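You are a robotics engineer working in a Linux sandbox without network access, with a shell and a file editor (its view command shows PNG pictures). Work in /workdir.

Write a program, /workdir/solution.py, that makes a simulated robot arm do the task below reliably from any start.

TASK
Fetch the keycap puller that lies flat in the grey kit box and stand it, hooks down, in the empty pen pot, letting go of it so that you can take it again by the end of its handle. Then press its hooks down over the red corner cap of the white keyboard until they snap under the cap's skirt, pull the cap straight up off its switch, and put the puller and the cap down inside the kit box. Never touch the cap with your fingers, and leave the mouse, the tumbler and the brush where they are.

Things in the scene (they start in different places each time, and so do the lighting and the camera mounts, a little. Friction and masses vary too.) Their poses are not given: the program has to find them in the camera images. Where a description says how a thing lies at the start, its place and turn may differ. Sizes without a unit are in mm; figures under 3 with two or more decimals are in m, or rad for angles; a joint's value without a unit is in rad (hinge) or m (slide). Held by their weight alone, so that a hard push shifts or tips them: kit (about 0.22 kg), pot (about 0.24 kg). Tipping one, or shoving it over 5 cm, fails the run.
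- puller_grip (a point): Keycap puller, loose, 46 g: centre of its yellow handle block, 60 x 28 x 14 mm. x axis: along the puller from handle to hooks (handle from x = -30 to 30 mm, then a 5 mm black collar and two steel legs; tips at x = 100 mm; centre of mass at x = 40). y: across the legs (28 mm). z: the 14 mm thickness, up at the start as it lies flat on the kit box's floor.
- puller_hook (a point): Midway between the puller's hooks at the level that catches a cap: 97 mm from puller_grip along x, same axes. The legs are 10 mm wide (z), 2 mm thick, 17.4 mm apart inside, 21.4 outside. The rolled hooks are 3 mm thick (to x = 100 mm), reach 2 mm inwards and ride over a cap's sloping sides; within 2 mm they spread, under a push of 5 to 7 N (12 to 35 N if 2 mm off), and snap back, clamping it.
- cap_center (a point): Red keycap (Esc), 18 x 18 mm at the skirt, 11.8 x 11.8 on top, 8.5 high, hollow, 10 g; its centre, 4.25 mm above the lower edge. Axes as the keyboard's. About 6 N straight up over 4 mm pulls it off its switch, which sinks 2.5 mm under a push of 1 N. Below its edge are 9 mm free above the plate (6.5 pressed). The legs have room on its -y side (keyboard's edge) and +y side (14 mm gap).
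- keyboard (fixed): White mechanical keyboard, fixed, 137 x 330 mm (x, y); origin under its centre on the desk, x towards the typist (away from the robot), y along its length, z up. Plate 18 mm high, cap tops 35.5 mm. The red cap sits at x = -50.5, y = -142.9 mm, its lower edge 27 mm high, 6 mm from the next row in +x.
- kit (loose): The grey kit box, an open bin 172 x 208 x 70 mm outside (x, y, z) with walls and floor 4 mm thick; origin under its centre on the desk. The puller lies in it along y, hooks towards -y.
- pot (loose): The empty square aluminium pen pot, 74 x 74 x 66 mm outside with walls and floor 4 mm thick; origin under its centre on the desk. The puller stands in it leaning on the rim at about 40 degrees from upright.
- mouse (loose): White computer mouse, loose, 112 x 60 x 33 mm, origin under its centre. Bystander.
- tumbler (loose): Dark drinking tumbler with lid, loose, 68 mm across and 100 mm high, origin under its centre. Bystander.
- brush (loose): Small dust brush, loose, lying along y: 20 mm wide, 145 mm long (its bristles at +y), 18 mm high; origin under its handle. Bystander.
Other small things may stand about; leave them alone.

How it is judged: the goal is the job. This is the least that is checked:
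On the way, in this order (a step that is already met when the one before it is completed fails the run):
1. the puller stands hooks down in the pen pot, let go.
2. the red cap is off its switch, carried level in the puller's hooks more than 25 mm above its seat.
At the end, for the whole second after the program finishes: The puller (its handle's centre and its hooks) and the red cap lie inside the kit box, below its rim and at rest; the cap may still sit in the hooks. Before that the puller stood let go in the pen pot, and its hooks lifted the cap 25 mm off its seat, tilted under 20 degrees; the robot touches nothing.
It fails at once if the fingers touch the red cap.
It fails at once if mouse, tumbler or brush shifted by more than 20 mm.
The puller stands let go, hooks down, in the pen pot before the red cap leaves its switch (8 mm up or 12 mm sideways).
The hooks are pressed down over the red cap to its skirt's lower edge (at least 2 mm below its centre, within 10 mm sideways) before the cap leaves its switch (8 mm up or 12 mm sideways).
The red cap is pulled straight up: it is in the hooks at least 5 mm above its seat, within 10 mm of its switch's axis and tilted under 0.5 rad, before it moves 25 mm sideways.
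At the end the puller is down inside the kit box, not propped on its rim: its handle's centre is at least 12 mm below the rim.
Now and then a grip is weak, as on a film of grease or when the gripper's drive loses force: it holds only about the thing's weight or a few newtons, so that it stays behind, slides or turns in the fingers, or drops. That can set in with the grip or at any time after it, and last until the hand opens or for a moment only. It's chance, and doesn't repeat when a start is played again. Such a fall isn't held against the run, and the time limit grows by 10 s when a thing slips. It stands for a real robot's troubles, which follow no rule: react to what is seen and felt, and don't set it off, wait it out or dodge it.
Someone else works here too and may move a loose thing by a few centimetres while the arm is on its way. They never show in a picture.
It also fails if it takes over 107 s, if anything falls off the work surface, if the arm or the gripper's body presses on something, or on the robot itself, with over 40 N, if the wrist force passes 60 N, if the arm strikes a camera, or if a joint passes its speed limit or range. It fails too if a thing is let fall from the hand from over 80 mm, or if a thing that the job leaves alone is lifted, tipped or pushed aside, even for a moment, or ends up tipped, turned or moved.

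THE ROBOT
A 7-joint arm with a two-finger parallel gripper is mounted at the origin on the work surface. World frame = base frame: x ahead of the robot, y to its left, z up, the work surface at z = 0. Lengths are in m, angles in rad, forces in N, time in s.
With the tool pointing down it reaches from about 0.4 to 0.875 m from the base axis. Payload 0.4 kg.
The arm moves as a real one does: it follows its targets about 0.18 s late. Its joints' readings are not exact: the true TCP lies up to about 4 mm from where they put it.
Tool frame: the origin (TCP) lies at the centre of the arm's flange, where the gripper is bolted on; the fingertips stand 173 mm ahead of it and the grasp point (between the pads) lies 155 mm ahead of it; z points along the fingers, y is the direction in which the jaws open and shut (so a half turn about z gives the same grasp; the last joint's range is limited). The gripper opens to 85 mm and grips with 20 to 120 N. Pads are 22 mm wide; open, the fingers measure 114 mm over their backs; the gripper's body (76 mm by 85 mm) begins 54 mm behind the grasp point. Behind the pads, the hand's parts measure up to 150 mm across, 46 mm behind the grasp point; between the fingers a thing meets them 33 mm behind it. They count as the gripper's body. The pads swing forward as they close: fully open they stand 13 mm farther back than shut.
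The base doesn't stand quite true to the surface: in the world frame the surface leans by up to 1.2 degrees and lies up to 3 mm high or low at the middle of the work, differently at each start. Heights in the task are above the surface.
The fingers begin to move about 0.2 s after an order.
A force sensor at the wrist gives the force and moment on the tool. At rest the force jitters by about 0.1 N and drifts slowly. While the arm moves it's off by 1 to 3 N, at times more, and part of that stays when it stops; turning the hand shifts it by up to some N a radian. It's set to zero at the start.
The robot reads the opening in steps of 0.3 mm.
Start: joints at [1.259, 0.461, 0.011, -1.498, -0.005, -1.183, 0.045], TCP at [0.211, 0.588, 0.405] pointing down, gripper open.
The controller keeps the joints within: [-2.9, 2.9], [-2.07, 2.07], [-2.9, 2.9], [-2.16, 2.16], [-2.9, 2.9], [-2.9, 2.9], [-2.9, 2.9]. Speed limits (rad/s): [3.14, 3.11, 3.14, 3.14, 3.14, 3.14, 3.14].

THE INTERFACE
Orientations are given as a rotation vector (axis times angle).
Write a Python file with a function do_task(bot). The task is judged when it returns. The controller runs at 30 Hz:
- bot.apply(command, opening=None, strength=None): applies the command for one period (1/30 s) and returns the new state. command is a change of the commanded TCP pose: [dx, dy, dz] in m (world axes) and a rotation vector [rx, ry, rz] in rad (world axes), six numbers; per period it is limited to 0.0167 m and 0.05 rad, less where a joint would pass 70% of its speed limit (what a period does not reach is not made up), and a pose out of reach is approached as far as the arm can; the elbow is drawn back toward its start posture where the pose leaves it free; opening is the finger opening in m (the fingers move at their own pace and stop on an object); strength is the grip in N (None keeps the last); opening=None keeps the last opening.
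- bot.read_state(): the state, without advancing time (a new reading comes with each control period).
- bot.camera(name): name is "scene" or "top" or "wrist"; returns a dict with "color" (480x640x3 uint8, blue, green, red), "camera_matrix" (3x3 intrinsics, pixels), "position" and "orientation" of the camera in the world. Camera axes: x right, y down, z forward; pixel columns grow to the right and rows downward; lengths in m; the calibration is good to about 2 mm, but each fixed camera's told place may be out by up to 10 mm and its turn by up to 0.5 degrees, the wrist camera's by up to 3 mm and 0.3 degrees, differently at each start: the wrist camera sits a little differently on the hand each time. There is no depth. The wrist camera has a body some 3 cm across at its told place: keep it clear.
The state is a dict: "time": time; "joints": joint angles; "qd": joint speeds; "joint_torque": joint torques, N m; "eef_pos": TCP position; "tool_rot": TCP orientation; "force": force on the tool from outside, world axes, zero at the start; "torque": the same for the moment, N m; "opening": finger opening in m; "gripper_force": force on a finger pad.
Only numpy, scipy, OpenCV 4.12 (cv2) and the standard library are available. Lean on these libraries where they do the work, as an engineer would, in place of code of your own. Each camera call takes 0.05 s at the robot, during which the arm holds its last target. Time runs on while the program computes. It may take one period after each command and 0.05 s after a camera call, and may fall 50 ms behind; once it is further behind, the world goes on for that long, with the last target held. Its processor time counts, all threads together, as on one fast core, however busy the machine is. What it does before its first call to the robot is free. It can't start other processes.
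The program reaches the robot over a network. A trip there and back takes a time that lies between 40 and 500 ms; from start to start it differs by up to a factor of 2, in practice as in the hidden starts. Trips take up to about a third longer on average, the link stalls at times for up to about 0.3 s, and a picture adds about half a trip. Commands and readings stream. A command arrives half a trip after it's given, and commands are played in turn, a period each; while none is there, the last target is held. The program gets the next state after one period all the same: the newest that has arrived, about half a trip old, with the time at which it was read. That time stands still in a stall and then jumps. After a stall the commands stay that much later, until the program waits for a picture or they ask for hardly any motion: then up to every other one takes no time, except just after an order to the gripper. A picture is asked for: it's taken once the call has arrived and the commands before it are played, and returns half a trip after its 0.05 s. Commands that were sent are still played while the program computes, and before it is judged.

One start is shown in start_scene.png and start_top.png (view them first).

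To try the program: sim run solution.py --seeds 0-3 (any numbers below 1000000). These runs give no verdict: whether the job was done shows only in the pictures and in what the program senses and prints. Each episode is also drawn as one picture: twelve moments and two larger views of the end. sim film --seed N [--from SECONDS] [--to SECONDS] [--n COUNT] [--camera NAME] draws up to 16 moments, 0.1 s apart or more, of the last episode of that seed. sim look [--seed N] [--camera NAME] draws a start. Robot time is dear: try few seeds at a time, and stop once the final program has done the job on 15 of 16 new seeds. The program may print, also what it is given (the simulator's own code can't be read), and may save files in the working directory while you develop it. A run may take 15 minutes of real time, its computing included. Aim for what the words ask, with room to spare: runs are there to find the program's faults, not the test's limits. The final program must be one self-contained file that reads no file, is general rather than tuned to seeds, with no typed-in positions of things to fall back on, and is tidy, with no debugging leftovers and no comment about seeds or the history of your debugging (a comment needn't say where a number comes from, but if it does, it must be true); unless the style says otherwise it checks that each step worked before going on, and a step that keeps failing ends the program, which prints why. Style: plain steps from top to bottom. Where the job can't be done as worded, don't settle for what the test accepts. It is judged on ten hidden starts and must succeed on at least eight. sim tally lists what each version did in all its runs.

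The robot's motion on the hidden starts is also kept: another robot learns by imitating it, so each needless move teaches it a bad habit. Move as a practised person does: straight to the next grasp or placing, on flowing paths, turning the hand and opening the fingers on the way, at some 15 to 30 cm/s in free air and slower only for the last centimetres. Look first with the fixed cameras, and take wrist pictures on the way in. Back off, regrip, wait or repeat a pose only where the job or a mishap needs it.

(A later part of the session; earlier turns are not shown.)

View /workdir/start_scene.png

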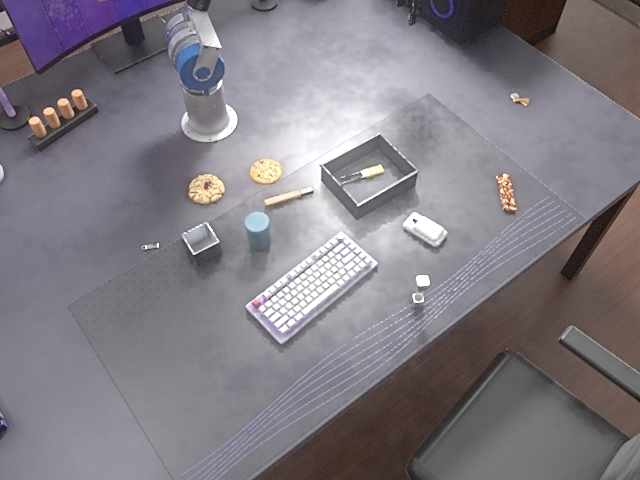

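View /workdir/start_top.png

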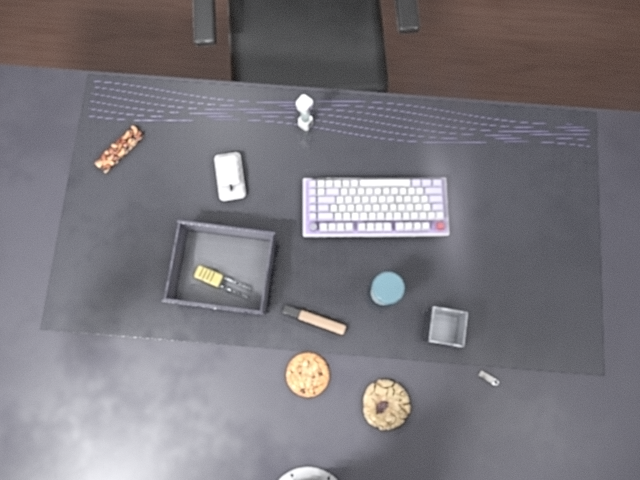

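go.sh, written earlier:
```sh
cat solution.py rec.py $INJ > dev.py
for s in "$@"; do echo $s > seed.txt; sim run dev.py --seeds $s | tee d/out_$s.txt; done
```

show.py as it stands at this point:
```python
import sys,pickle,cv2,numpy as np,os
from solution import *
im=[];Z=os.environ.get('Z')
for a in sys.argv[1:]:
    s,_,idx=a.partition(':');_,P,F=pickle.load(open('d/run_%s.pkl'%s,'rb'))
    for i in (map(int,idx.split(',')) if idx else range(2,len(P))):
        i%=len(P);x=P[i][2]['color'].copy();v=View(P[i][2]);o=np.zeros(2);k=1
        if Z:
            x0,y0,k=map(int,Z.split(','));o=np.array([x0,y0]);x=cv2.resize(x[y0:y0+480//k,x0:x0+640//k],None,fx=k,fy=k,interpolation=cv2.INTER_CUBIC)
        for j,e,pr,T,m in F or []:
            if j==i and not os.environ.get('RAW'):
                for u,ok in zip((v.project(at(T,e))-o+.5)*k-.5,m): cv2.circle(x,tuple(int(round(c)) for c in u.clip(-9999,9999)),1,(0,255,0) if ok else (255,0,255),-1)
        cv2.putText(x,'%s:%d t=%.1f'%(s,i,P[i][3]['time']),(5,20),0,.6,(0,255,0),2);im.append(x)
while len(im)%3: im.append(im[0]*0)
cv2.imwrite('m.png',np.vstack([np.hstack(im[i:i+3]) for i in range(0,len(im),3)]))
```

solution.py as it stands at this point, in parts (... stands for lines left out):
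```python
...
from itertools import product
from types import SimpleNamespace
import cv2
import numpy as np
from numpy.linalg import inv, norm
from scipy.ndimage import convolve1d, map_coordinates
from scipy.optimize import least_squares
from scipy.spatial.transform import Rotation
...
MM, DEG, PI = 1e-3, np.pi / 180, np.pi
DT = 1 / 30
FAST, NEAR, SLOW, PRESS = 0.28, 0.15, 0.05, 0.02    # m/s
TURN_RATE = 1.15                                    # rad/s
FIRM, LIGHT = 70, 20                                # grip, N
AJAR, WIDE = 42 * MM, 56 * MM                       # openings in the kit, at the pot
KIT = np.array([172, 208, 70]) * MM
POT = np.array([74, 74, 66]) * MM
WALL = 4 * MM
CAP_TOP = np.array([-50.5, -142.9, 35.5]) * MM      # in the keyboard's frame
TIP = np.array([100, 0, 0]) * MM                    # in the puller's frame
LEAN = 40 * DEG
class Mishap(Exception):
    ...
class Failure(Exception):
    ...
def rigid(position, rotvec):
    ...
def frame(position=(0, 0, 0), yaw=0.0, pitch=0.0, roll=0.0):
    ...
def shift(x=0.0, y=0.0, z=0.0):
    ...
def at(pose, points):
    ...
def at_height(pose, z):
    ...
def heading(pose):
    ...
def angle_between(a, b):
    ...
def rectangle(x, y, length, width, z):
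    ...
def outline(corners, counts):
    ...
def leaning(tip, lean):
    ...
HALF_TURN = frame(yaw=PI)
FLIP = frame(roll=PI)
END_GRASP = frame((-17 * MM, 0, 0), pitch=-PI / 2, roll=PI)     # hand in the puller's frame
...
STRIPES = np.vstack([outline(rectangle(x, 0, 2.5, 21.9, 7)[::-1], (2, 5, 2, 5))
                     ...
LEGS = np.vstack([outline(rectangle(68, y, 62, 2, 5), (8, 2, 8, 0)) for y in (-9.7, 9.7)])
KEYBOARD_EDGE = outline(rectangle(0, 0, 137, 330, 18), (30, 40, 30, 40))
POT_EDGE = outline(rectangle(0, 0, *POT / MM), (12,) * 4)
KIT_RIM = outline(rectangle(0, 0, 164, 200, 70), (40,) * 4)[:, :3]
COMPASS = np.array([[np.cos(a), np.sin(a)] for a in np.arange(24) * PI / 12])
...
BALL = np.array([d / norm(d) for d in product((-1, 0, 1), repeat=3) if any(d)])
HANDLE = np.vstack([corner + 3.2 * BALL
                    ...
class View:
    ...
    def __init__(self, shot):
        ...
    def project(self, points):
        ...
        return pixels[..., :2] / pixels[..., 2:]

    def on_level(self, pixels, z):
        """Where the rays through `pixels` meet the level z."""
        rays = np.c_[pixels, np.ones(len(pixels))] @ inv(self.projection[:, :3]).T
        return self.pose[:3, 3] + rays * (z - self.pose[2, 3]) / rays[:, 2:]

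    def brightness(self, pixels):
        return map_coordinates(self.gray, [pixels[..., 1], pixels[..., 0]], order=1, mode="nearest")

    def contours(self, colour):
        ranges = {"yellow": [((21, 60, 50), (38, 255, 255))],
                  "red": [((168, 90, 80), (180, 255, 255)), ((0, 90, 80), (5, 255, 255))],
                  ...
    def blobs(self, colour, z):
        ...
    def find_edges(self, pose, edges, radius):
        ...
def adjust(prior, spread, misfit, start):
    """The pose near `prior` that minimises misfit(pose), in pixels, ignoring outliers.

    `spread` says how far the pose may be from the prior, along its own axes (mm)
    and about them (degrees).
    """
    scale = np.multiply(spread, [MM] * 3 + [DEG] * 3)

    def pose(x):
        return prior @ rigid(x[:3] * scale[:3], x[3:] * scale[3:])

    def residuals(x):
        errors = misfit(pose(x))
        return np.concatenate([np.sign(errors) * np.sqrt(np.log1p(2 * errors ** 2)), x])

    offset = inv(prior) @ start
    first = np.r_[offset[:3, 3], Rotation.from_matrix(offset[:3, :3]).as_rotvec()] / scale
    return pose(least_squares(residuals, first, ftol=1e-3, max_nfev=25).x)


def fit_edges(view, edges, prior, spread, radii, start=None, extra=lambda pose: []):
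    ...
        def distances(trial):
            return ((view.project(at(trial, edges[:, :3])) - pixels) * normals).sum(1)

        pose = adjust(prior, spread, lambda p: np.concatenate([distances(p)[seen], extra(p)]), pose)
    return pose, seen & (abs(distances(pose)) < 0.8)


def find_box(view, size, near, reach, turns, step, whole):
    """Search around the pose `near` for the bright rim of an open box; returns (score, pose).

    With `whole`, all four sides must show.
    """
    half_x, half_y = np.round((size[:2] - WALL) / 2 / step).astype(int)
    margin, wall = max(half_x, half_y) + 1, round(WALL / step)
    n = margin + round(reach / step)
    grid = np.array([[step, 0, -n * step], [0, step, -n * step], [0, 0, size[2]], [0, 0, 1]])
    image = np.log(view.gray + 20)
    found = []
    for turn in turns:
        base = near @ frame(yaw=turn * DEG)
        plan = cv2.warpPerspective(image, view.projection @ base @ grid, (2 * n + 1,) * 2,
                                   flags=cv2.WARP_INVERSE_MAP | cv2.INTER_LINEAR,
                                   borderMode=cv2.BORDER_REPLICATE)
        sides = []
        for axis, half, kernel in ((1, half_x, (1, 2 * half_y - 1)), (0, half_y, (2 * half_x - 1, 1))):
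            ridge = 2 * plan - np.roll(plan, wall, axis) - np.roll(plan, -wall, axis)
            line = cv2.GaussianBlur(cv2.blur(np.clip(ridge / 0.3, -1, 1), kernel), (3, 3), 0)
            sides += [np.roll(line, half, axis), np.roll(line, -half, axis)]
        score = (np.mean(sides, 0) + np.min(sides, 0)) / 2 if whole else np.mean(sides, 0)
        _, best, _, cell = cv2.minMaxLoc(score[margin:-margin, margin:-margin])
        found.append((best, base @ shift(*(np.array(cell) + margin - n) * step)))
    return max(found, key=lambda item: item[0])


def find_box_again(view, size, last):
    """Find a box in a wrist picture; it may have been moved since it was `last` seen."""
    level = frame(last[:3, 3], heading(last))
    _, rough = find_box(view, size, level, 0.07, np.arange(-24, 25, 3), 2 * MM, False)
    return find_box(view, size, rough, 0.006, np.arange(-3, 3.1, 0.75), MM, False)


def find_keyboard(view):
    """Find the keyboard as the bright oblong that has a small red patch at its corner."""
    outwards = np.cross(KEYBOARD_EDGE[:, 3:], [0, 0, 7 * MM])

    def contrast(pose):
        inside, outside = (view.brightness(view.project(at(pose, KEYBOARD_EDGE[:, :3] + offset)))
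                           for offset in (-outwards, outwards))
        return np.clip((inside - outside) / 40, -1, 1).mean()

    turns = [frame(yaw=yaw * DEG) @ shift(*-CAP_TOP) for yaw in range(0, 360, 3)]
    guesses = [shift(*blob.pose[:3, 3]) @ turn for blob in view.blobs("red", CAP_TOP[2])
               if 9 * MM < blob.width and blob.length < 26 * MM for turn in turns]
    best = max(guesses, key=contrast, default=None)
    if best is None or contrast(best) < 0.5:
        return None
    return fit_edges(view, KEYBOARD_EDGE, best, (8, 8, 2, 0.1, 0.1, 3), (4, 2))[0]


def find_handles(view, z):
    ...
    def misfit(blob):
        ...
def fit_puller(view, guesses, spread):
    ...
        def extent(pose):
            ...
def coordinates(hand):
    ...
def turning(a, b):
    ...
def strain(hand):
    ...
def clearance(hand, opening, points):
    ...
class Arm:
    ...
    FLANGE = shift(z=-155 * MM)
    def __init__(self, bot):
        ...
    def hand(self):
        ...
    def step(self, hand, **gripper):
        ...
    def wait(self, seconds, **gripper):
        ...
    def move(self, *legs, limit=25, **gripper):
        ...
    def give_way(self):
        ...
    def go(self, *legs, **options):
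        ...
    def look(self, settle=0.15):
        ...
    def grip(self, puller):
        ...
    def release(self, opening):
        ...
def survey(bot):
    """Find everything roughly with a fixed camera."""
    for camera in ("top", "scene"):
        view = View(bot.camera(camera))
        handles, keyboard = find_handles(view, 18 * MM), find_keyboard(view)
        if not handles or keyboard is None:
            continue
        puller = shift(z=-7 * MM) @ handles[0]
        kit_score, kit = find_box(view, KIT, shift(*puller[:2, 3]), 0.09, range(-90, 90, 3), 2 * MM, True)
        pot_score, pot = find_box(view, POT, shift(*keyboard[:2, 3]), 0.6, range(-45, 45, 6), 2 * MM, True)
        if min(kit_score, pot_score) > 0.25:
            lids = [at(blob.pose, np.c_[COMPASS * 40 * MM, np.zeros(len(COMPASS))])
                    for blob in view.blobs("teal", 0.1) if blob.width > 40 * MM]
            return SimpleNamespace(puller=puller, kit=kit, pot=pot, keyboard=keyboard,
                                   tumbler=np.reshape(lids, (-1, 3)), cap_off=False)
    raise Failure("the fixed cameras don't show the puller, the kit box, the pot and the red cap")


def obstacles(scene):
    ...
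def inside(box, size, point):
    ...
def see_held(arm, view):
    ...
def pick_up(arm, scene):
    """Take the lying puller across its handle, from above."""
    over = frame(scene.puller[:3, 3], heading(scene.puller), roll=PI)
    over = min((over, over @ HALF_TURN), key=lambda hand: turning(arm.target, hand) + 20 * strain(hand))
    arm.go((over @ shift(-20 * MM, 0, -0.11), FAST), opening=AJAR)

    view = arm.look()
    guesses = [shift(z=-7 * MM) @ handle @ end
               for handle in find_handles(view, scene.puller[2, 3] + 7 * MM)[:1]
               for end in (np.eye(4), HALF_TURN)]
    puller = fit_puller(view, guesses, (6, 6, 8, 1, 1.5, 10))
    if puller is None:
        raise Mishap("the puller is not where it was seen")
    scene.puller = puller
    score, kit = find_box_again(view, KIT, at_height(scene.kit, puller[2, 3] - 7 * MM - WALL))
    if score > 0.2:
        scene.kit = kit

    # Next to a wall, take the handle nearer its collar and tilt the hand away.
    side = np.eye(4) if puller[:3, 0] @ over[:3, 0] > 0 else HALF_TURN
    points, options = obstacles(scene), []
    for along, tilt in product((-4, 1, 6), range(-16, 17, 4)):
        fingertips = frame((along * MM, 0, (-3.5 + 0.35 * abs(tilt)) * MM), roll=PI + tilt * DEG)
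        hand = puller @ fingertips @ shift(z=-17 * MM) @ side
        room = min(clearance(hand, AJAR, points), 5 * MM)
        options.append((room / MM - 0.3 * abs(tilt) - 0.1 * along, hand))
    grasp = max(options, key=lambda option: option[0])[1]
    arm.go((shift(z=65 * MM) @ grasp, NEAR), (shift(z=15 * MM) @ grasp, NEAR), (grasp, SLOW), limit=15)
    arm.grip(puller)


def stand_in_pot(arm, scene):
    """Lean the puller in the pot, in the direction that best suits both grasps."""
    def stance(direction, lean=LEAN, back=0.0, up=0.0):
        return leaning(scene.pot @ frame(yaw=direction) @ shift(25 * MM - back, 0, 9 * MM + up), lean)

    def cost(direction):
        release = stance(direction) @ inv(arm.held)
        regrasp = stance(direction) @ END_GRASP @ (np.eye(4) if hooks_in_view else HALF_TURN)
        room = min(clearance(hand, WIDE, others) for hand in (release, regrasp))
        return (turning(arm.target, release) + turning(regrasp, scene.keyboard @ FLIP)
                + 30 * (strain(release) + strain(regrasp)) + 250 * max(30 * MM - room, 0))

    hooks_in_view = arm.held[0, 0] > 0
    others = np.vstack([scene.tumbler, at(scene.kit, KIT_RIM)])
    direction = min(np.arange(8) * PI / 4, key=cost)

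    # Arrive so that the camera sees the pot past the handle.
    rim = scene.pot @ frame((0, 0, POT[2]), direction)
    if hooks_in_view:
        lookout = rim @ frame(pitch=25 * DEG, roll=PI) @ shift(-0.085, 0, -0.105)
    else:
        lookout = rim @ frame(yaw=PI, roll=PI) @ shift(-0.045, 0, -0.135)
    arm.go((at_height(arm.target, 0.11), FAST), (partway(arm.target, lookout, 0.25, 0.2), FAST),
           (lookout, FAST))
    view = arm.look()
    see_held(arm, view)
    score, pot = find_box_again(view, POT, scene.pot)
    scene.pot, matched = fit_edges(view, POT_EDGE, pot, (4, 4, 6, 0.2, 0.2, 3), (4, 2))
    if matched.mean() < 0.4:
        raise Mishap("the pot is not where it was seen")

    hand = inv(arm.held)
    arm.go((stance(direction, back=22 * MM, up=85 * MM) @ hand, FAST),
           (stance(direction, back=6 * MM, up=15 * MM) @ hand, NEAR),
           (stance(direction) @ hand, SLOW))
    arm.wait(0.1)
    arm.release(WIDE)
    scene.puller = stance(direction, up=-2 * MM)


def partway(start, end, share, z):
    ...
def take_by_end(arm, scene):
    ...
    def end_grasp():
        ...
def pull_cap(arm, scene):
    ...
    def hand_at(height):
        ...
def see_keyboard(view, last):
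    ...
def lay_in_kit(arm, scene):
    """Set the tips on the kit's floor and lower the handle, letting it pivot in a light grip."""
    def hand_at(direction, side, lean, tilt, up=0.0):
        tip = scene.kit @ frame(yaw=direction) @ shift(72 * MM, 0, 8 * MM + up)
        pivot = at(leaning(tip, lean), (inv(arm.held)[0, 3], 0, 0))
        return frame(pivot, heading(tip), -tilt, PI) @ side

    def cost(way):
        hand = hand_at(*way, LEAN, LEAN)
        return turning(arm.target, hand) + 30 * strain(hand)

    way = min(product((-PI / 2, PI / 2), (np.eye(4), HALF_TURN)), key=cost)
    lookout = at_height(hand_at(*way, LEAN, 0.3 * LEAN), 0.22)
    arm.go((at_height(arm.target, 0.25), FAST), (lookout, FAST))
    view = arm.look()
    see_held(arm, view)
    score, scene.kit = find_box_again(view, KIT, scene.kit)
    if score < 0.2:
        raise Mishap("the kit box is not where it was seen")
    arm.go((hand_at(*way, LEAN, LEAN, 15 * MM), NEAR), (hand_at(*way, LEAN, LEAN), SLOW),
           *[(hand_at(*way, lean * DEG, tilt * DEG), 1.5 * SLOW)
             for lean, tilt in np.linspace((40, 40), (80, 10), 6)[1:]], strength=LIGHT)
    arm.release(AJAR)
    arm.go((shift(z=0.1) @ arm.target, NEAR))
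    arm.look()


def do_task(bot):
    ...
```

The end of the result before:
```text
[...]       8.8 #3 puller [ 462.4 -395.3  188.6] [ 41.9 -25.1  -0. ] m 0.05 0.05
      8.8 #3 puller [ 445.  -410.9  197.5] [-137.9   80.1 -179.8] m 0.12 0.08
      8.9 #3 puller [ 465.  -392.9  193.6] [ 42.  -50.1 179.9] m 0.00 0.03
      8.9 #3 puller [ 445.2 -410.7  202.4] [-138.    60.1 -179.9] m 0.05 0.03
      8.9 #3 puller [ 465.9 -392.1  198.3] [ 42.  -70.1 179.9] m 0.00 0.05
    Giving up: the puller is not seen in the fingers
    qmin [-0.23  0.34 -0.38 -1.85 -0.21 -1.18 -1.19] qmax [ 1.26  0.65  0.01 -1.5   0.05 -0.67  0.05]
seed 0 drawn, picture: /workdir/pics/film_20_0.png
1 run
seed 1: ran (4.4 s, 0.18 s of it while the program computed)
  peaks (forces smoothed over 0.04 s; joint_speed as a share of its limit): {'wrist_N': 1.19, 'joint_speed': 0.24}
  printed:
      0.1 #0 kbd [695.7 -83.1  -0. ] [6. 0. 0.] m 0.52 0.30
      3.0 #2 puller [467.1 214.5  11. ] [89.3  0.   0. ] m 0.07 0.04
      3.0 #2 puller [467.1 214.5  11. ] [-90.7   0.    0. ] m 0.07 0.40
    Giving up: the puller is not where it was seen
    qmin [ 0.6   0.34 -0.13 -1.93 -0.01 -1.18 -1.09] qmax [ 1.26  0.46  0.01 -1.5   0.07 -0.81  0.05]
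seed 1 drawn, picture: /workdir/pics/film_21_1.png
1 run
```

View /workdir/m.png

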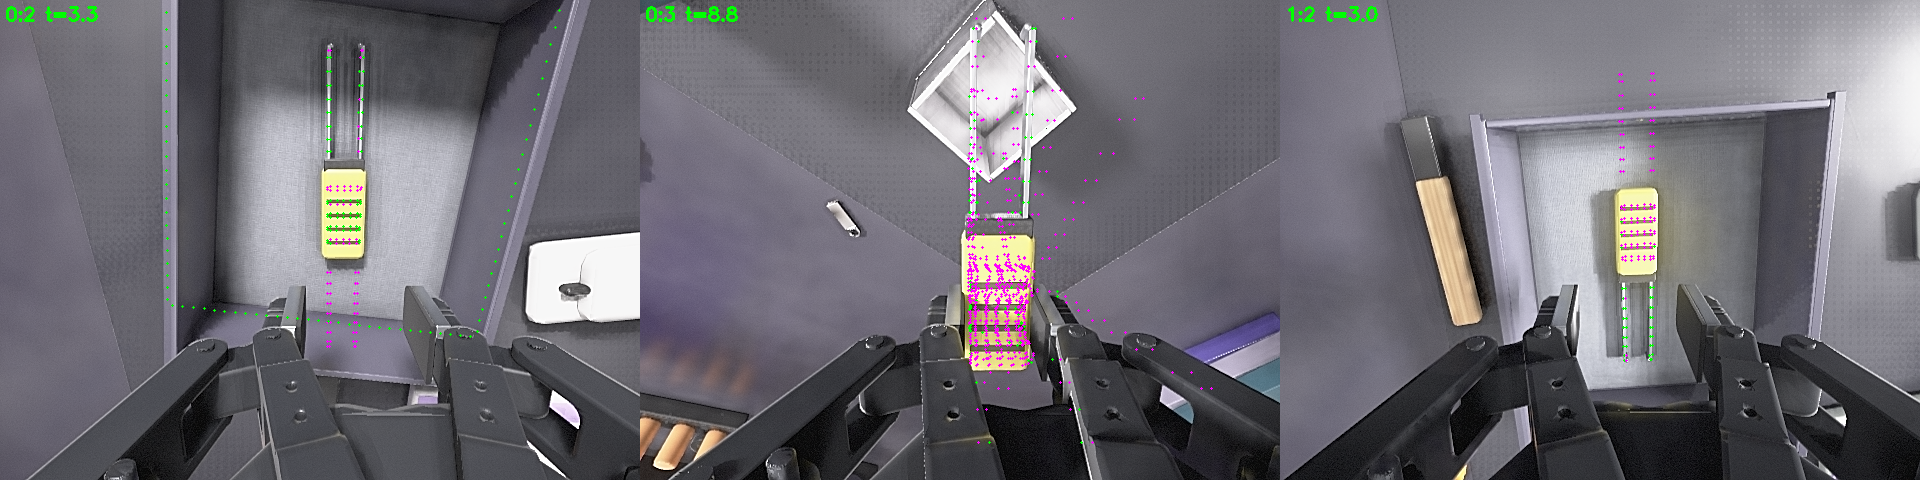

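```bash
cd /workdir; python3 - <<'E'
s=open('solution.py').read()
s=s.replace("    return pose(least_squares(residuals, first, ftol=1e-3, max_nfev=25).x)","    change = least_squares(lambda x: residuals(first + x), np.zeros(6), ftol=1e-4, max_nfev=30).x\n    return pose(first + change)")
open('solution.py','w').write(s)
E
cat > replay.py <<'E'
import sys,pickle,time
src=open('solution.py').read()+open('rec.py').read()
for seed in sys.argv[1:]:
    G={};exec(src,G);np=G['np'];R=G['Rotation']
    L,P,_=pickle.load(open('d/run_%s.pkl'%seed,'rb'))
    class B:
        k=0;s=dict(P[0][3])
        def read_state(b): return dict(b.s)
        def apply(b,c,opening=None,strength=None):
            s=b.s;s['time']+=1/30;s['eef_pos']=s['eef_pos']+c[:3];s['tool_rot']=(R.from_rotvec(c[3:])*R.from_rotvec(s['tool_rot'])).as_rotvec()
            if opening is not None: s['opening']=max(opening,.0265)
            return dict(s)
        def camera(b,n):
            while P[b.k][0]!=n: b.k+=1
            b.k+=1;return P[b.k-1][2]
    open('seed.txt','w').write('r'+seed);print('seed',seed);t=time.time()
    try: G['do_task'](B())
    except IndexError: print('out of pictures')
E
python3 replay.py 0 1; python3 show.py r0 r1
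```

View /workdir/m.png

```text
seed 0
  0.2 #0 kbd [585.5 -39.3  10.8] [-8.7 -0.1  0. ] m 1.00 0.99
  2.4 #2 puller [501.1 268.8  19.1] [85.4  1.1  0.2] m 1.00 1.00
  2.4 #2 box 0.53 [503.2 292.2   8.1] [-11.2   0.    0. ] moved [-2. -5.]
  7.4 #3 puller [ 455.3 -401.5  188.8] [42.2 27.1 -1. ] m 0.91 0.88
  7.4 #3 held tip [104.2  -0.5  13.4] centre [ 4.3 -0.1  9.5]
  7.4 #3 box 0.91 [ 482.4 -382.4    0. ] [-3.  0.  0.] moved [-1. -2.]
  7.4 #3 pot [ 481.8 -383.    -0.3] [-2.6 -0.  -0. ] m 0.88 0.88
qmin [ 1.26  0.46  0.01 -1.5  -0.01 -1.18  0.05] qmax [ 1.26  0.46  0.01 -1.5  -0.01 -1.18  0.05]
out of pictures
seed 1
  0.1 #0 kbd [692.6 -86.2  -0.7] [ 7.6 -0.   0. ] m 1.00 0.99
  2.4 #2 puller [465.9 214.7  16.4] [90.5 -0.1 -0.1] m 0.71 0.48
  2.4 #2 puller [466.2 214.4  14.5] [-90.4   1.9  -0.1] m 1.00 0.99
  2.4 #2 box 0.41 [472.5 271.7   3.5] [-0.8  0.   0. ] moved [ 3. 76.]
qmin [ 1.26  0.46  0.01 -1.5  -0.01 -1.18  0.04] qmax [ 1.26  0.46  0.01 -1.5  -0.01 -1.18  0.04]
out of pictures
```

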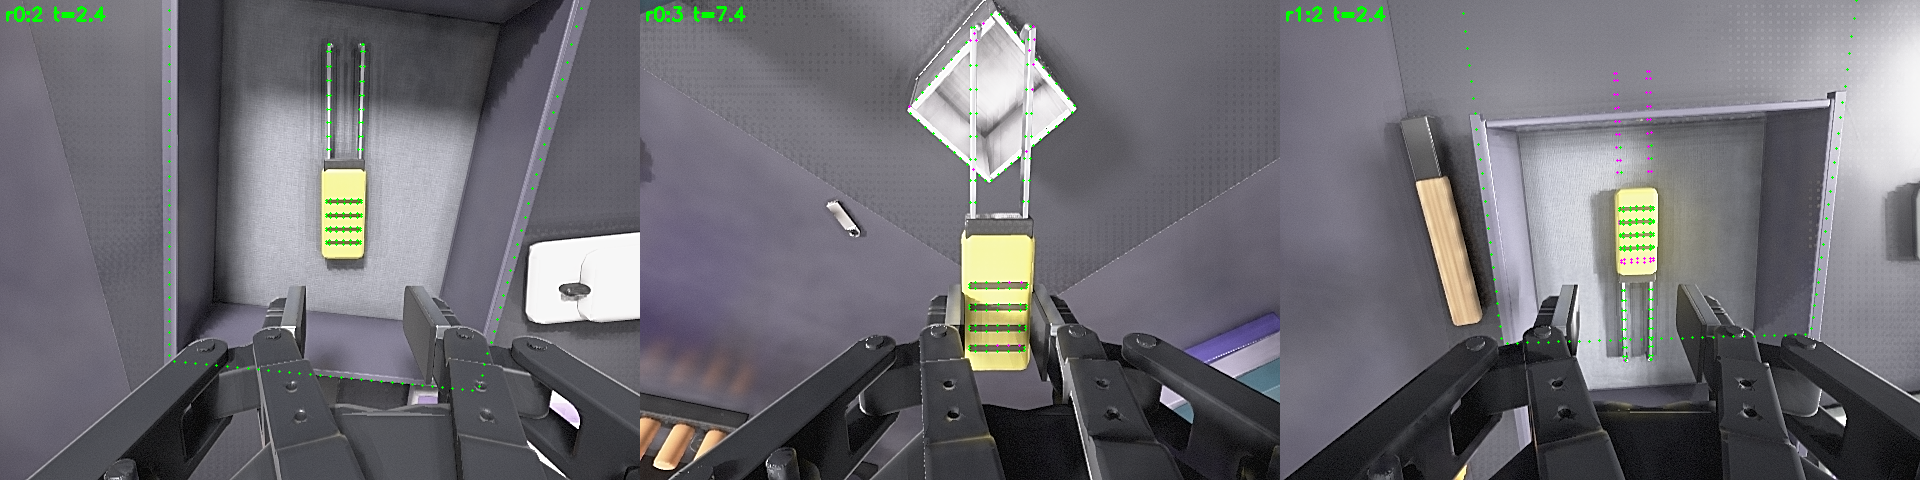

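```bash
cd /workdir; cat > t7.py <<'E'
from solution import *
import pickle
out=[]
for s,T in((0,frame((.5032,.2922,.008),-11.2*DEG)),(1,frame((.4725,.186,.0035),-.8*DEG))):
    v=View(pickle.load(open('d/run_%d.pkl'%s,'rb'))[1][2][2]);st=.0003;n=450
    grid=np.array([[st,0,-n*st],[0,st,-n*st],[0,0,.07],[0,0,1]])
    im=cv2.warpPerspective(v.bgr,v.projection@T@grid,(901,901),flags=cv2.WARP_INVERSE_MAP|1)
    for a,b in((86,104),(82,100)):
        for u in outline(rectangle(0,0,2*a,2*b,0),(20,)*4): cv2.circle(im,tuple((u[:2]/st+n).round().astype(int).tolist()),1,(0,255,0))
    out.append(im)
cv2.imwrite('m.png',np.hstack(out))
E
python3 t7.py
```

View /workdir/m.png

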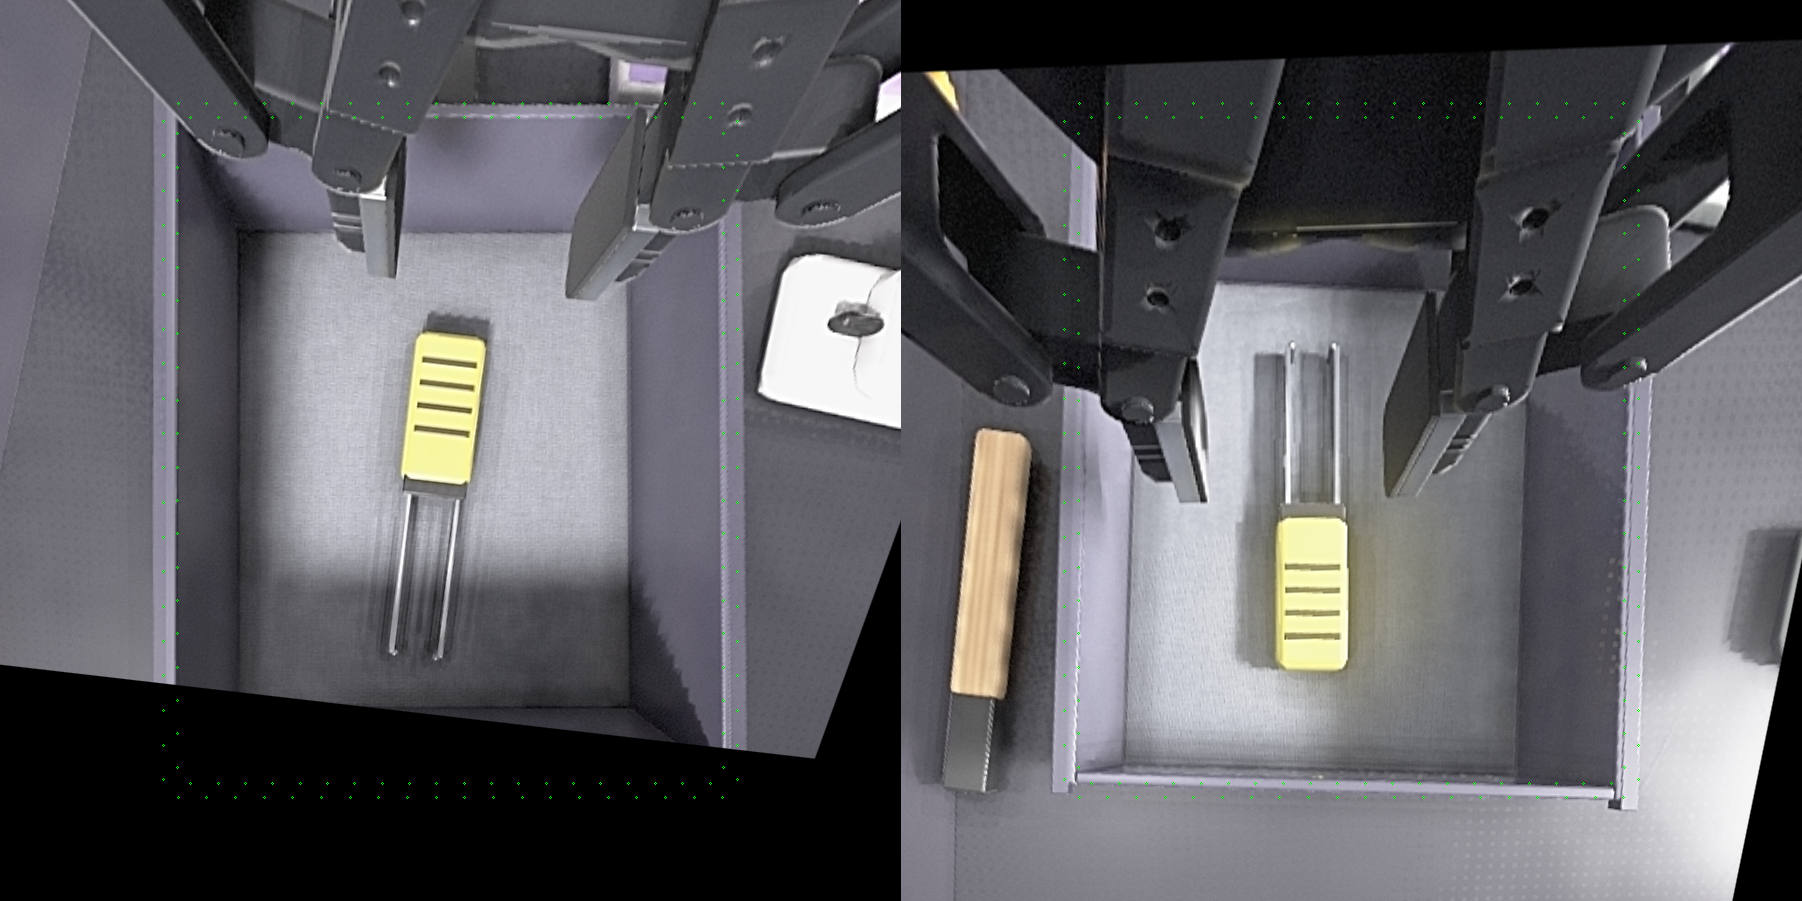

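```bash
cd /workdir; python3 - <<'E'
s=open('solution.py').read()
a=s.index('def find_box(');b=s.index('def find_keyboard')
s=s[:a]+'''def search(near, reach, turns, step, score_map):
    """The best (score, pose) among level poses within `reach` of `near`, turned by `turns` degrees.

    score_map(base) scores every shift of the pose `base`, on a plan centred on it.
    """
    n, found = round(reach / step), []
    for turn in turns:
        base = frame(near[:3, 3], heading(near) + turn * DEG)
        scores = score_map(base)
        middle = slice(len(scores) // 2 - n, len(scores) // 2 + n + 1)
        _, best, _, cell = cv2.minMaxLoc(scores[middle, middle])
        found.append((best, base @ shift(*(np.array(cell) - n) * step)))
    return max(found, key=lambda item: item[0])


def side_means(across_x, across_y, half_x, half_y):
    """For a rectangle centred on each cell of a plan: the mean response along its four sides."""
    ends = cv2.blur(across_x, (1, 2 * half_y - 1))
    flanks = cv2.blur(across_y, (2 * half_x - 1, 1))
    return [np.roll(ends, half_x, 1), np.roll(ends, -half_x, 1),
            np.roll(flanks, half_y, 0), np.roll(flanks, -half_y, 0)]


def find_rim(view, size, near, reach, turns):
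    """Find an open box by the thin bright line of its rim; returns (score, pose)."""
    step = WALL / 2
    halves = np.round((size[:2] - WALL) / 2 / step).astype(int)
    image = np.log(view.gray + 20)

    def score_map(base):
        plan = view.plan(image, base @ shift(z=size[2]), reach + size.max() / 2, step)
        plan = cv2.GaussianBlur(plan, (0, 0), 0.6)
        ridges = [np.clip((2 * plan - np.roll(plan, 2, axis) - np.roll(plan, -2, axis)) / 0.3, -1, 1)
                  for axis in (1, 0)]
        sides = side_means(*ridges, *halves)
        return (np.mean(sides, 0) + np.min(sides, 0)) / 2

    return search(near, reach, turns, step, score_map)


def see_kit(view, last):
    """The kit box in a wrist picture, which shows a part of it; it may have been moved."""
    image = np.log(cv2.GaussianBlur(view.gray, (0, 0), 1) + 20)
    image[330:] = np.nan                                # the hand fills these rows
    edges = {70: [(82, 100), (89, 104)], 4: [(82, 100)]}    # height: half sizes, mm

    def score_map(base, reach, step):
        sides = []
        for z, rectangles in edges.items():
            plan = view.plan(image, base @ shift(z=z * MM), reach + 0.11, step, np.nan)
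            dy, dx = np.abs(np.gradient(plan))
            straight = [np.nan_to_num(np.clip((a - 2 * b) / 0.02, 0, 1) - 0.3) for a, b in ((dx, dy), (dy, dx))]
            for halves in rectangles:
                sides += side_means(*straight, *(round(half * MM / step) for half in halves))
        return np.mean(sides, 0)

    kit = last
    for reach, turns, step in ((0.07, range(-18, 19, 2), 2 * MM), (0.006, np.arange(-2, 2.1, 0.5), MM)):
        score, kit = search(kit, reach, turns, step, lambda base: score_map(base, reach, step))
    if score < 0.05:
        raise Mishap("the kit box is not where it was seen")
    return kit


def see_pot(view, last):
    """The pot in a wrist picture; it may have been moved."""
    _, rough = find_rim(view, POT, last, 0.08, range(-30, 31, 3))
    pot, matched = fit_edges(view, POT_EDGE, rough, (4, 4, 6, 0.2, 0.2, 3), (4, 2))
    if matched.mean() < 0.4:
        raise Mishap("the pot is not where it was seen")
    return pot


'''+s[b:]
s=s.replace('''    def brightness(''','''    def plan(self, image, plane, half, step, outside=0.0):
        """`image` resampled on a square grid in the xy plane of the pose `plane`."""
        n = round(half / step)
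        grid = np.array([[step, 0, -n * step], [0, step, -n * step], [0, 0, 0], [0, 0, 1]])
        return cv2.warpPerspective(image, self.projection @ plane @ grid, (2 * n + 1,) * 2,
                                   flags=cv2.WARP_INVERSE_MAP | cv2.INTER_LINEAR, borderValue=outside)

    def brightness(''')
s=s.replace("find_box(view, KIT, shift(*puller[:2, 3]), 0.09, range(-90, 90, 3), 2 * MM, True)","find_rim(view, KIT, shift(*puller[:2, 3]), 0.09, range(-90, 90, 3))")
s=s.replace("find_box(view, POT, shift(*keyboard[:2, 3]), 0.6, range(-45, 45, 6), 2 * MM, True)","find_rim(view, POT, shift(*keyboard[:2, 3]), 0.65, range(-45, 45, 6))")
s=s.replace('''    score, kit = find_box_again(view, KIT, at_height(scene.kit, puller[2, 3] - 7 * MM - WALL))
    if score > 0.2:
        scene.kit = kit
''','''    scene.kit = see_kit(view, at_height(scene.kit, puller[2, 3] - 7 * MM - WALL))
''')
s=s.replace('''    score, pot = find_box_again(view, POT, scene.pot)
    scene.pot, matched = fit_edges(view, POT_EDGE, pot, (4, 4, 6, 0.2, 0.2, 3), (4, 2))
    if matched.mean() < 0.4:
        raise Mishap("the pot is not where it was seen")
''','''    scene.pot = see_pot(view, scene.pot)
''')
s=s.replace('''    score, scene.kit = find_box_again(view, KIT, scene.kit)
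    if score < 0.2:
        raise Mishap("the kit box is not where it was seen")
''','''    scene.kit = see_kit(view, scene.kit)
''')
open('solution.py','w').write(s)
s=open('rec.py').read()
a=s.index('_fb=');b=s.index('_sh=')
s=s[:a]+'''_se=search
def search(near,reach,turns,step,f):
    r=_se(near,reach,turns,step,f);e=outline(rectangle(0,0,164,200,70),(30,)*4)[:,:3]
    if step==MM: _FITS.append((len(_R[0].pics)-1,e,near,r[1],np.ones(len(e),bool)))
    _say('box %.2f'%r[0],_f(r[1]),'moved',((r[1]-near)[:2,3]*1e3).round());return r
'''+s[b:]
open('rec.py','w').write(s)
E
python3 replay.py 0 1
```

```text
seed 0
  0.2 #0 kbd [585.5 -39.3  10.8] [-8.7 -0.1  0. ] m 1.00 0.99
  0.2 #0 box 0.67 [507.1 296.5   0. ] [-12.   0.   0.] moved [ 4. 28.]
  0.2 #0 box 0.96 [ 483.5 -380.4    0. ] [-3.  0.  0.] moved [-102. -341.]
  2.4 #2 puller [501.1 268.8  19.1] [85.4  1.1  0.2] m 1.00 1.00
  2.4 #2 box 0.29 [502.4 293.4   8.1] [-12.   0.   0.] moved [-5. -3.]
  2.4 #2 box 0.31 [502.6 294.4   8.1] [-11.   0.   0.] moved [0. 1.]
  7.4 #3 puller [ 455.3 -401.5  188.8] [42.2 27.1 -1. ] m 0.91 0.88
  7.4 #3 held tip [104.2  -0.5  13.4] centre [ 4.3 -0.1  9.5]
  7.4 #3 box 0.89 [ 481.4 -382.3    0. ] [-3.  0.  0.] moved [-2. -2.]
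  7.4 #3 pot [ 481.7 -383.    -0.4] [-2.6 -0.  -0. ] m 0.88 0.88
qmin [ 1.26  0.46  0.01 -1.5  -0.01 -1.18  0.05] qmax [ 1.26  0.46  0.01 -1.5  -0.01 -1.18  0.05]
out of pictures
seed 1
  0.1 #0 kbd [692.6 -86.2  -0.7] [ 7.6 -0.   0. ] m 1.00 0.99
  0.1 #0 box 0.71 [469.4 195.7   0. ] [0. 0. 0.] moved [ 12. -30.]
  0.1 #0 box 0.91 [ 516.6 -277.     0. ] [-9.  0.  0.] moved [-176. -191.]
  2.4 #2 puller [465.9 214.7  16.4] [90.5 -0.1 -0.1] m 0.71 0.48
  2.4 #2 puller [466.2 214.4  14.5] [-90.4   1.9  -0.1] m 1.00 0.99
  2.4 #2 box 0.31 [471.4 185.7   3.5] [0. 0. 0.] moved [  2. -10.]
  2.4 #2 box 0.30 [472.4 184.7   3.5] [0.5 0.  0. ] moved [ 1. -1.]
qmin [ 1.26  0.46  0.01 -1.5  -0.01 -1.18  0.04] qmax [ 1.26  0.46  0.01 -1.5  -0.01 -1.18  0.04]
out of pictures
```

```bash
cd /workdir; sed -i 's/(8, 8, 2, 0.1, 0.1, 3), (4, 2)/(8, 8, 0.1, 0.01, 0.01, 3), (4, 2)/' solution.py; bash go.sh 0 1; python3 show.py 0 1
```

View /workdir/m.png

```text
seed 0: ran (33.68 s, 0.37 s of it while the program computed)
  peaks (forces smoothed over 0.04 s; joint_speed as a share of its limit): {'wrist_N': 14.08, 'joint_speed': 0.51}
  printed:
      0.2 #0 kbd [587.  -40.6   0. ] [-8.8 -0.   0. ] m 0.54 0.50
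      0.3 #0 box 0.67 [507.1 296.5   0. ] [-12.   0.   0.] moved [ 4. 28.]
      0.5 #0 box 1.00 [ 483.1 -379.6    0. ] [-3.  0.  0.] moved [-104. -339.]
      3.4 #2 puller [501.  268.8  19.4] [85.3  1.7  0. ] m 1.00 0.99
      3.4 #2 box 0.28 [501.6 289.5   8.4] [-12.   0.   0.] moved [-6. -7.]
      3.4 #2 box 0.31 [502.3 293.4   8.4] [-11.   0.   0.] moved [1. 4.]
      8.9 #3 puller [ 454.1 -402.3  183.7] [41.8 25.5  0.2] m 1.00 0.93
      8.9 #3 held tip [104.1  -0.   16.4] centre [ 4.1 -0.3 15.2]
      8.9 #3 box 0.87 [ 480.9 -383.5    0. ] [-3.  0.  0.] moved [-2. -4.]
      8.9 #3 pot [ 481.7 -383.    -0.6] [-2.6 -0.   0. ] m 0.94 0.94
     13.2 #4 puller [ 453.1 -408.7   79.9] [44.8 45.4  2.9] m 0.95 0.79
     17.4 #5 puller [ 512.3 -174.6  161.6] [-38.7  88.8 -31.2] m 0.95 0.75
     17.4 #5 held tip [ -1.5   1.3 122.4] centre [-3.1  0.4 22.4]
     17.4 #5 kbd [585.6 -40.6   1.8] [-8.3 -0.3  1.2] m 1.00 0.80
    tip error [-0.75  0.05 27.49]
     18.6 #6 puller [ 514.1 -177.3  141.5] [104.7  87.5 113.5] m 0.93 0.65
     18.6 #6 held tip [ -3.6  -0.8 121.5] centre [-3.   0.2 21.5]
     18.6 #6 kbd [585.6 -40.8   1.3] [-8.3 -0.3  0.8] m 0.98 0.77
    tip error [-2.09  2.07  7.15]
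     19.7 #7 puller [ 515.2 -176.6  141.8] [-62.   89.2 -54.4] m 0.91 0.75
     19.7 #7 held tip [ -2.9   1.8 120.4] centre [-2.5  0.2 20.5]
     19.7 #7 kbd [585.6 -40.7   1.6] [-8.3 -0.4  1. ] m 0.98 0.79
    tip error [ 1.53 -2.05  7.67]
     20.7 #8 puller [ 512.4 -177.1  140.2] [40.7 88.7 49.3] m 0.93 0.74
     20.7 #8 held tip [ -2.7   1.8 121.3] centre [-2.8  0.3 21.3]
     20.7 #8 kbd [585.6 -40.8   1. ] [-8.3  0.4  0.8] m 0.98 0.77
    tip error [-1.02 -0.31  5.41]
     24.7 #10 puller [ 516.9 -175.7  141.3] [105.6  89.3 113.6] m 0.89 0.71
     24.7 #10 held tip [ -2.4   1.9 120.5] centre [-2.4  0.1 20.5]
     27.7 #11 puller [501.5 293.4 202. ] [-103.5   78.3  177.3] m 0.93 0.70
     27.7 #11 held tip [ -2.   -1.  120.2] centre [-2.1 -0.1 20.2]
     27.8 #11 box 0.52 [501.9 291.5   8.4] [-13.   0.   0.] moved [-0. -2.]
     27.8 #11 box 0.56 [501.1 292.6   8.4] [-11.5   0.    0. ] moved [-1.  1.]
    qmin [-1.26  0.28 -0.43 -1.84 -0.52 -1.53 -2.12] qmax [ 1.26  0.93  0.31 -1.41  0.63 -0.72  0.05]
seed 0 drawn, picture: /workdir/pics/film_22_0.png
1 run
seed 1: ran (7.02 s, 0.29 s of it while the program computed)
  peaks (forces smoothed over 0.04 s; joint_speed as a share of its limit): {'wrist_N': 5.45, 'joint_speed': 0.24}
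  printed:
      0.1 #0 kbd [692.4 -86.2  -0. ] [ 7.6 -0.   0. ] m 1.00 0.99
      0.2 #0 box 0.71 [469.4 195.7   0. ] [0. 0. 0.] moved [ 12. -30.]
      0.4 #0 box 0.90 [ 516.4 -277.     0. ] [-9.  0.  0.] moved [-176. -191.]
      3.1 #2 puller [465.9 214.6  16.1] [90.3  0.1  0.1] m 0.71 0.48
      3.1 #2 puller [466.2 214.4  14.5] [-90.5   1.6  -0.2] m 1.00 0.98
      3.1 #2 box 0.31 [471.4 185.7   3.5] [0. 0. 0.] moved [  2. -10.]
      3.1 #2 box 0.30 [472.4 184.7   3.5] [0.5 0.  0. ] moved [ 1. -1.]
    Giving up: the puller slipped out of the fingers
    qmin [ 0.52  0.34 -0.13 -1.94 -0.01 -1.18 -1.18] qmax [ 1.26  0.58  0.01 -1.5   0.11 -0.61  0.05]
seed 1 drawn, picture: /workdir/pics/film_23_1.png
1 run
```

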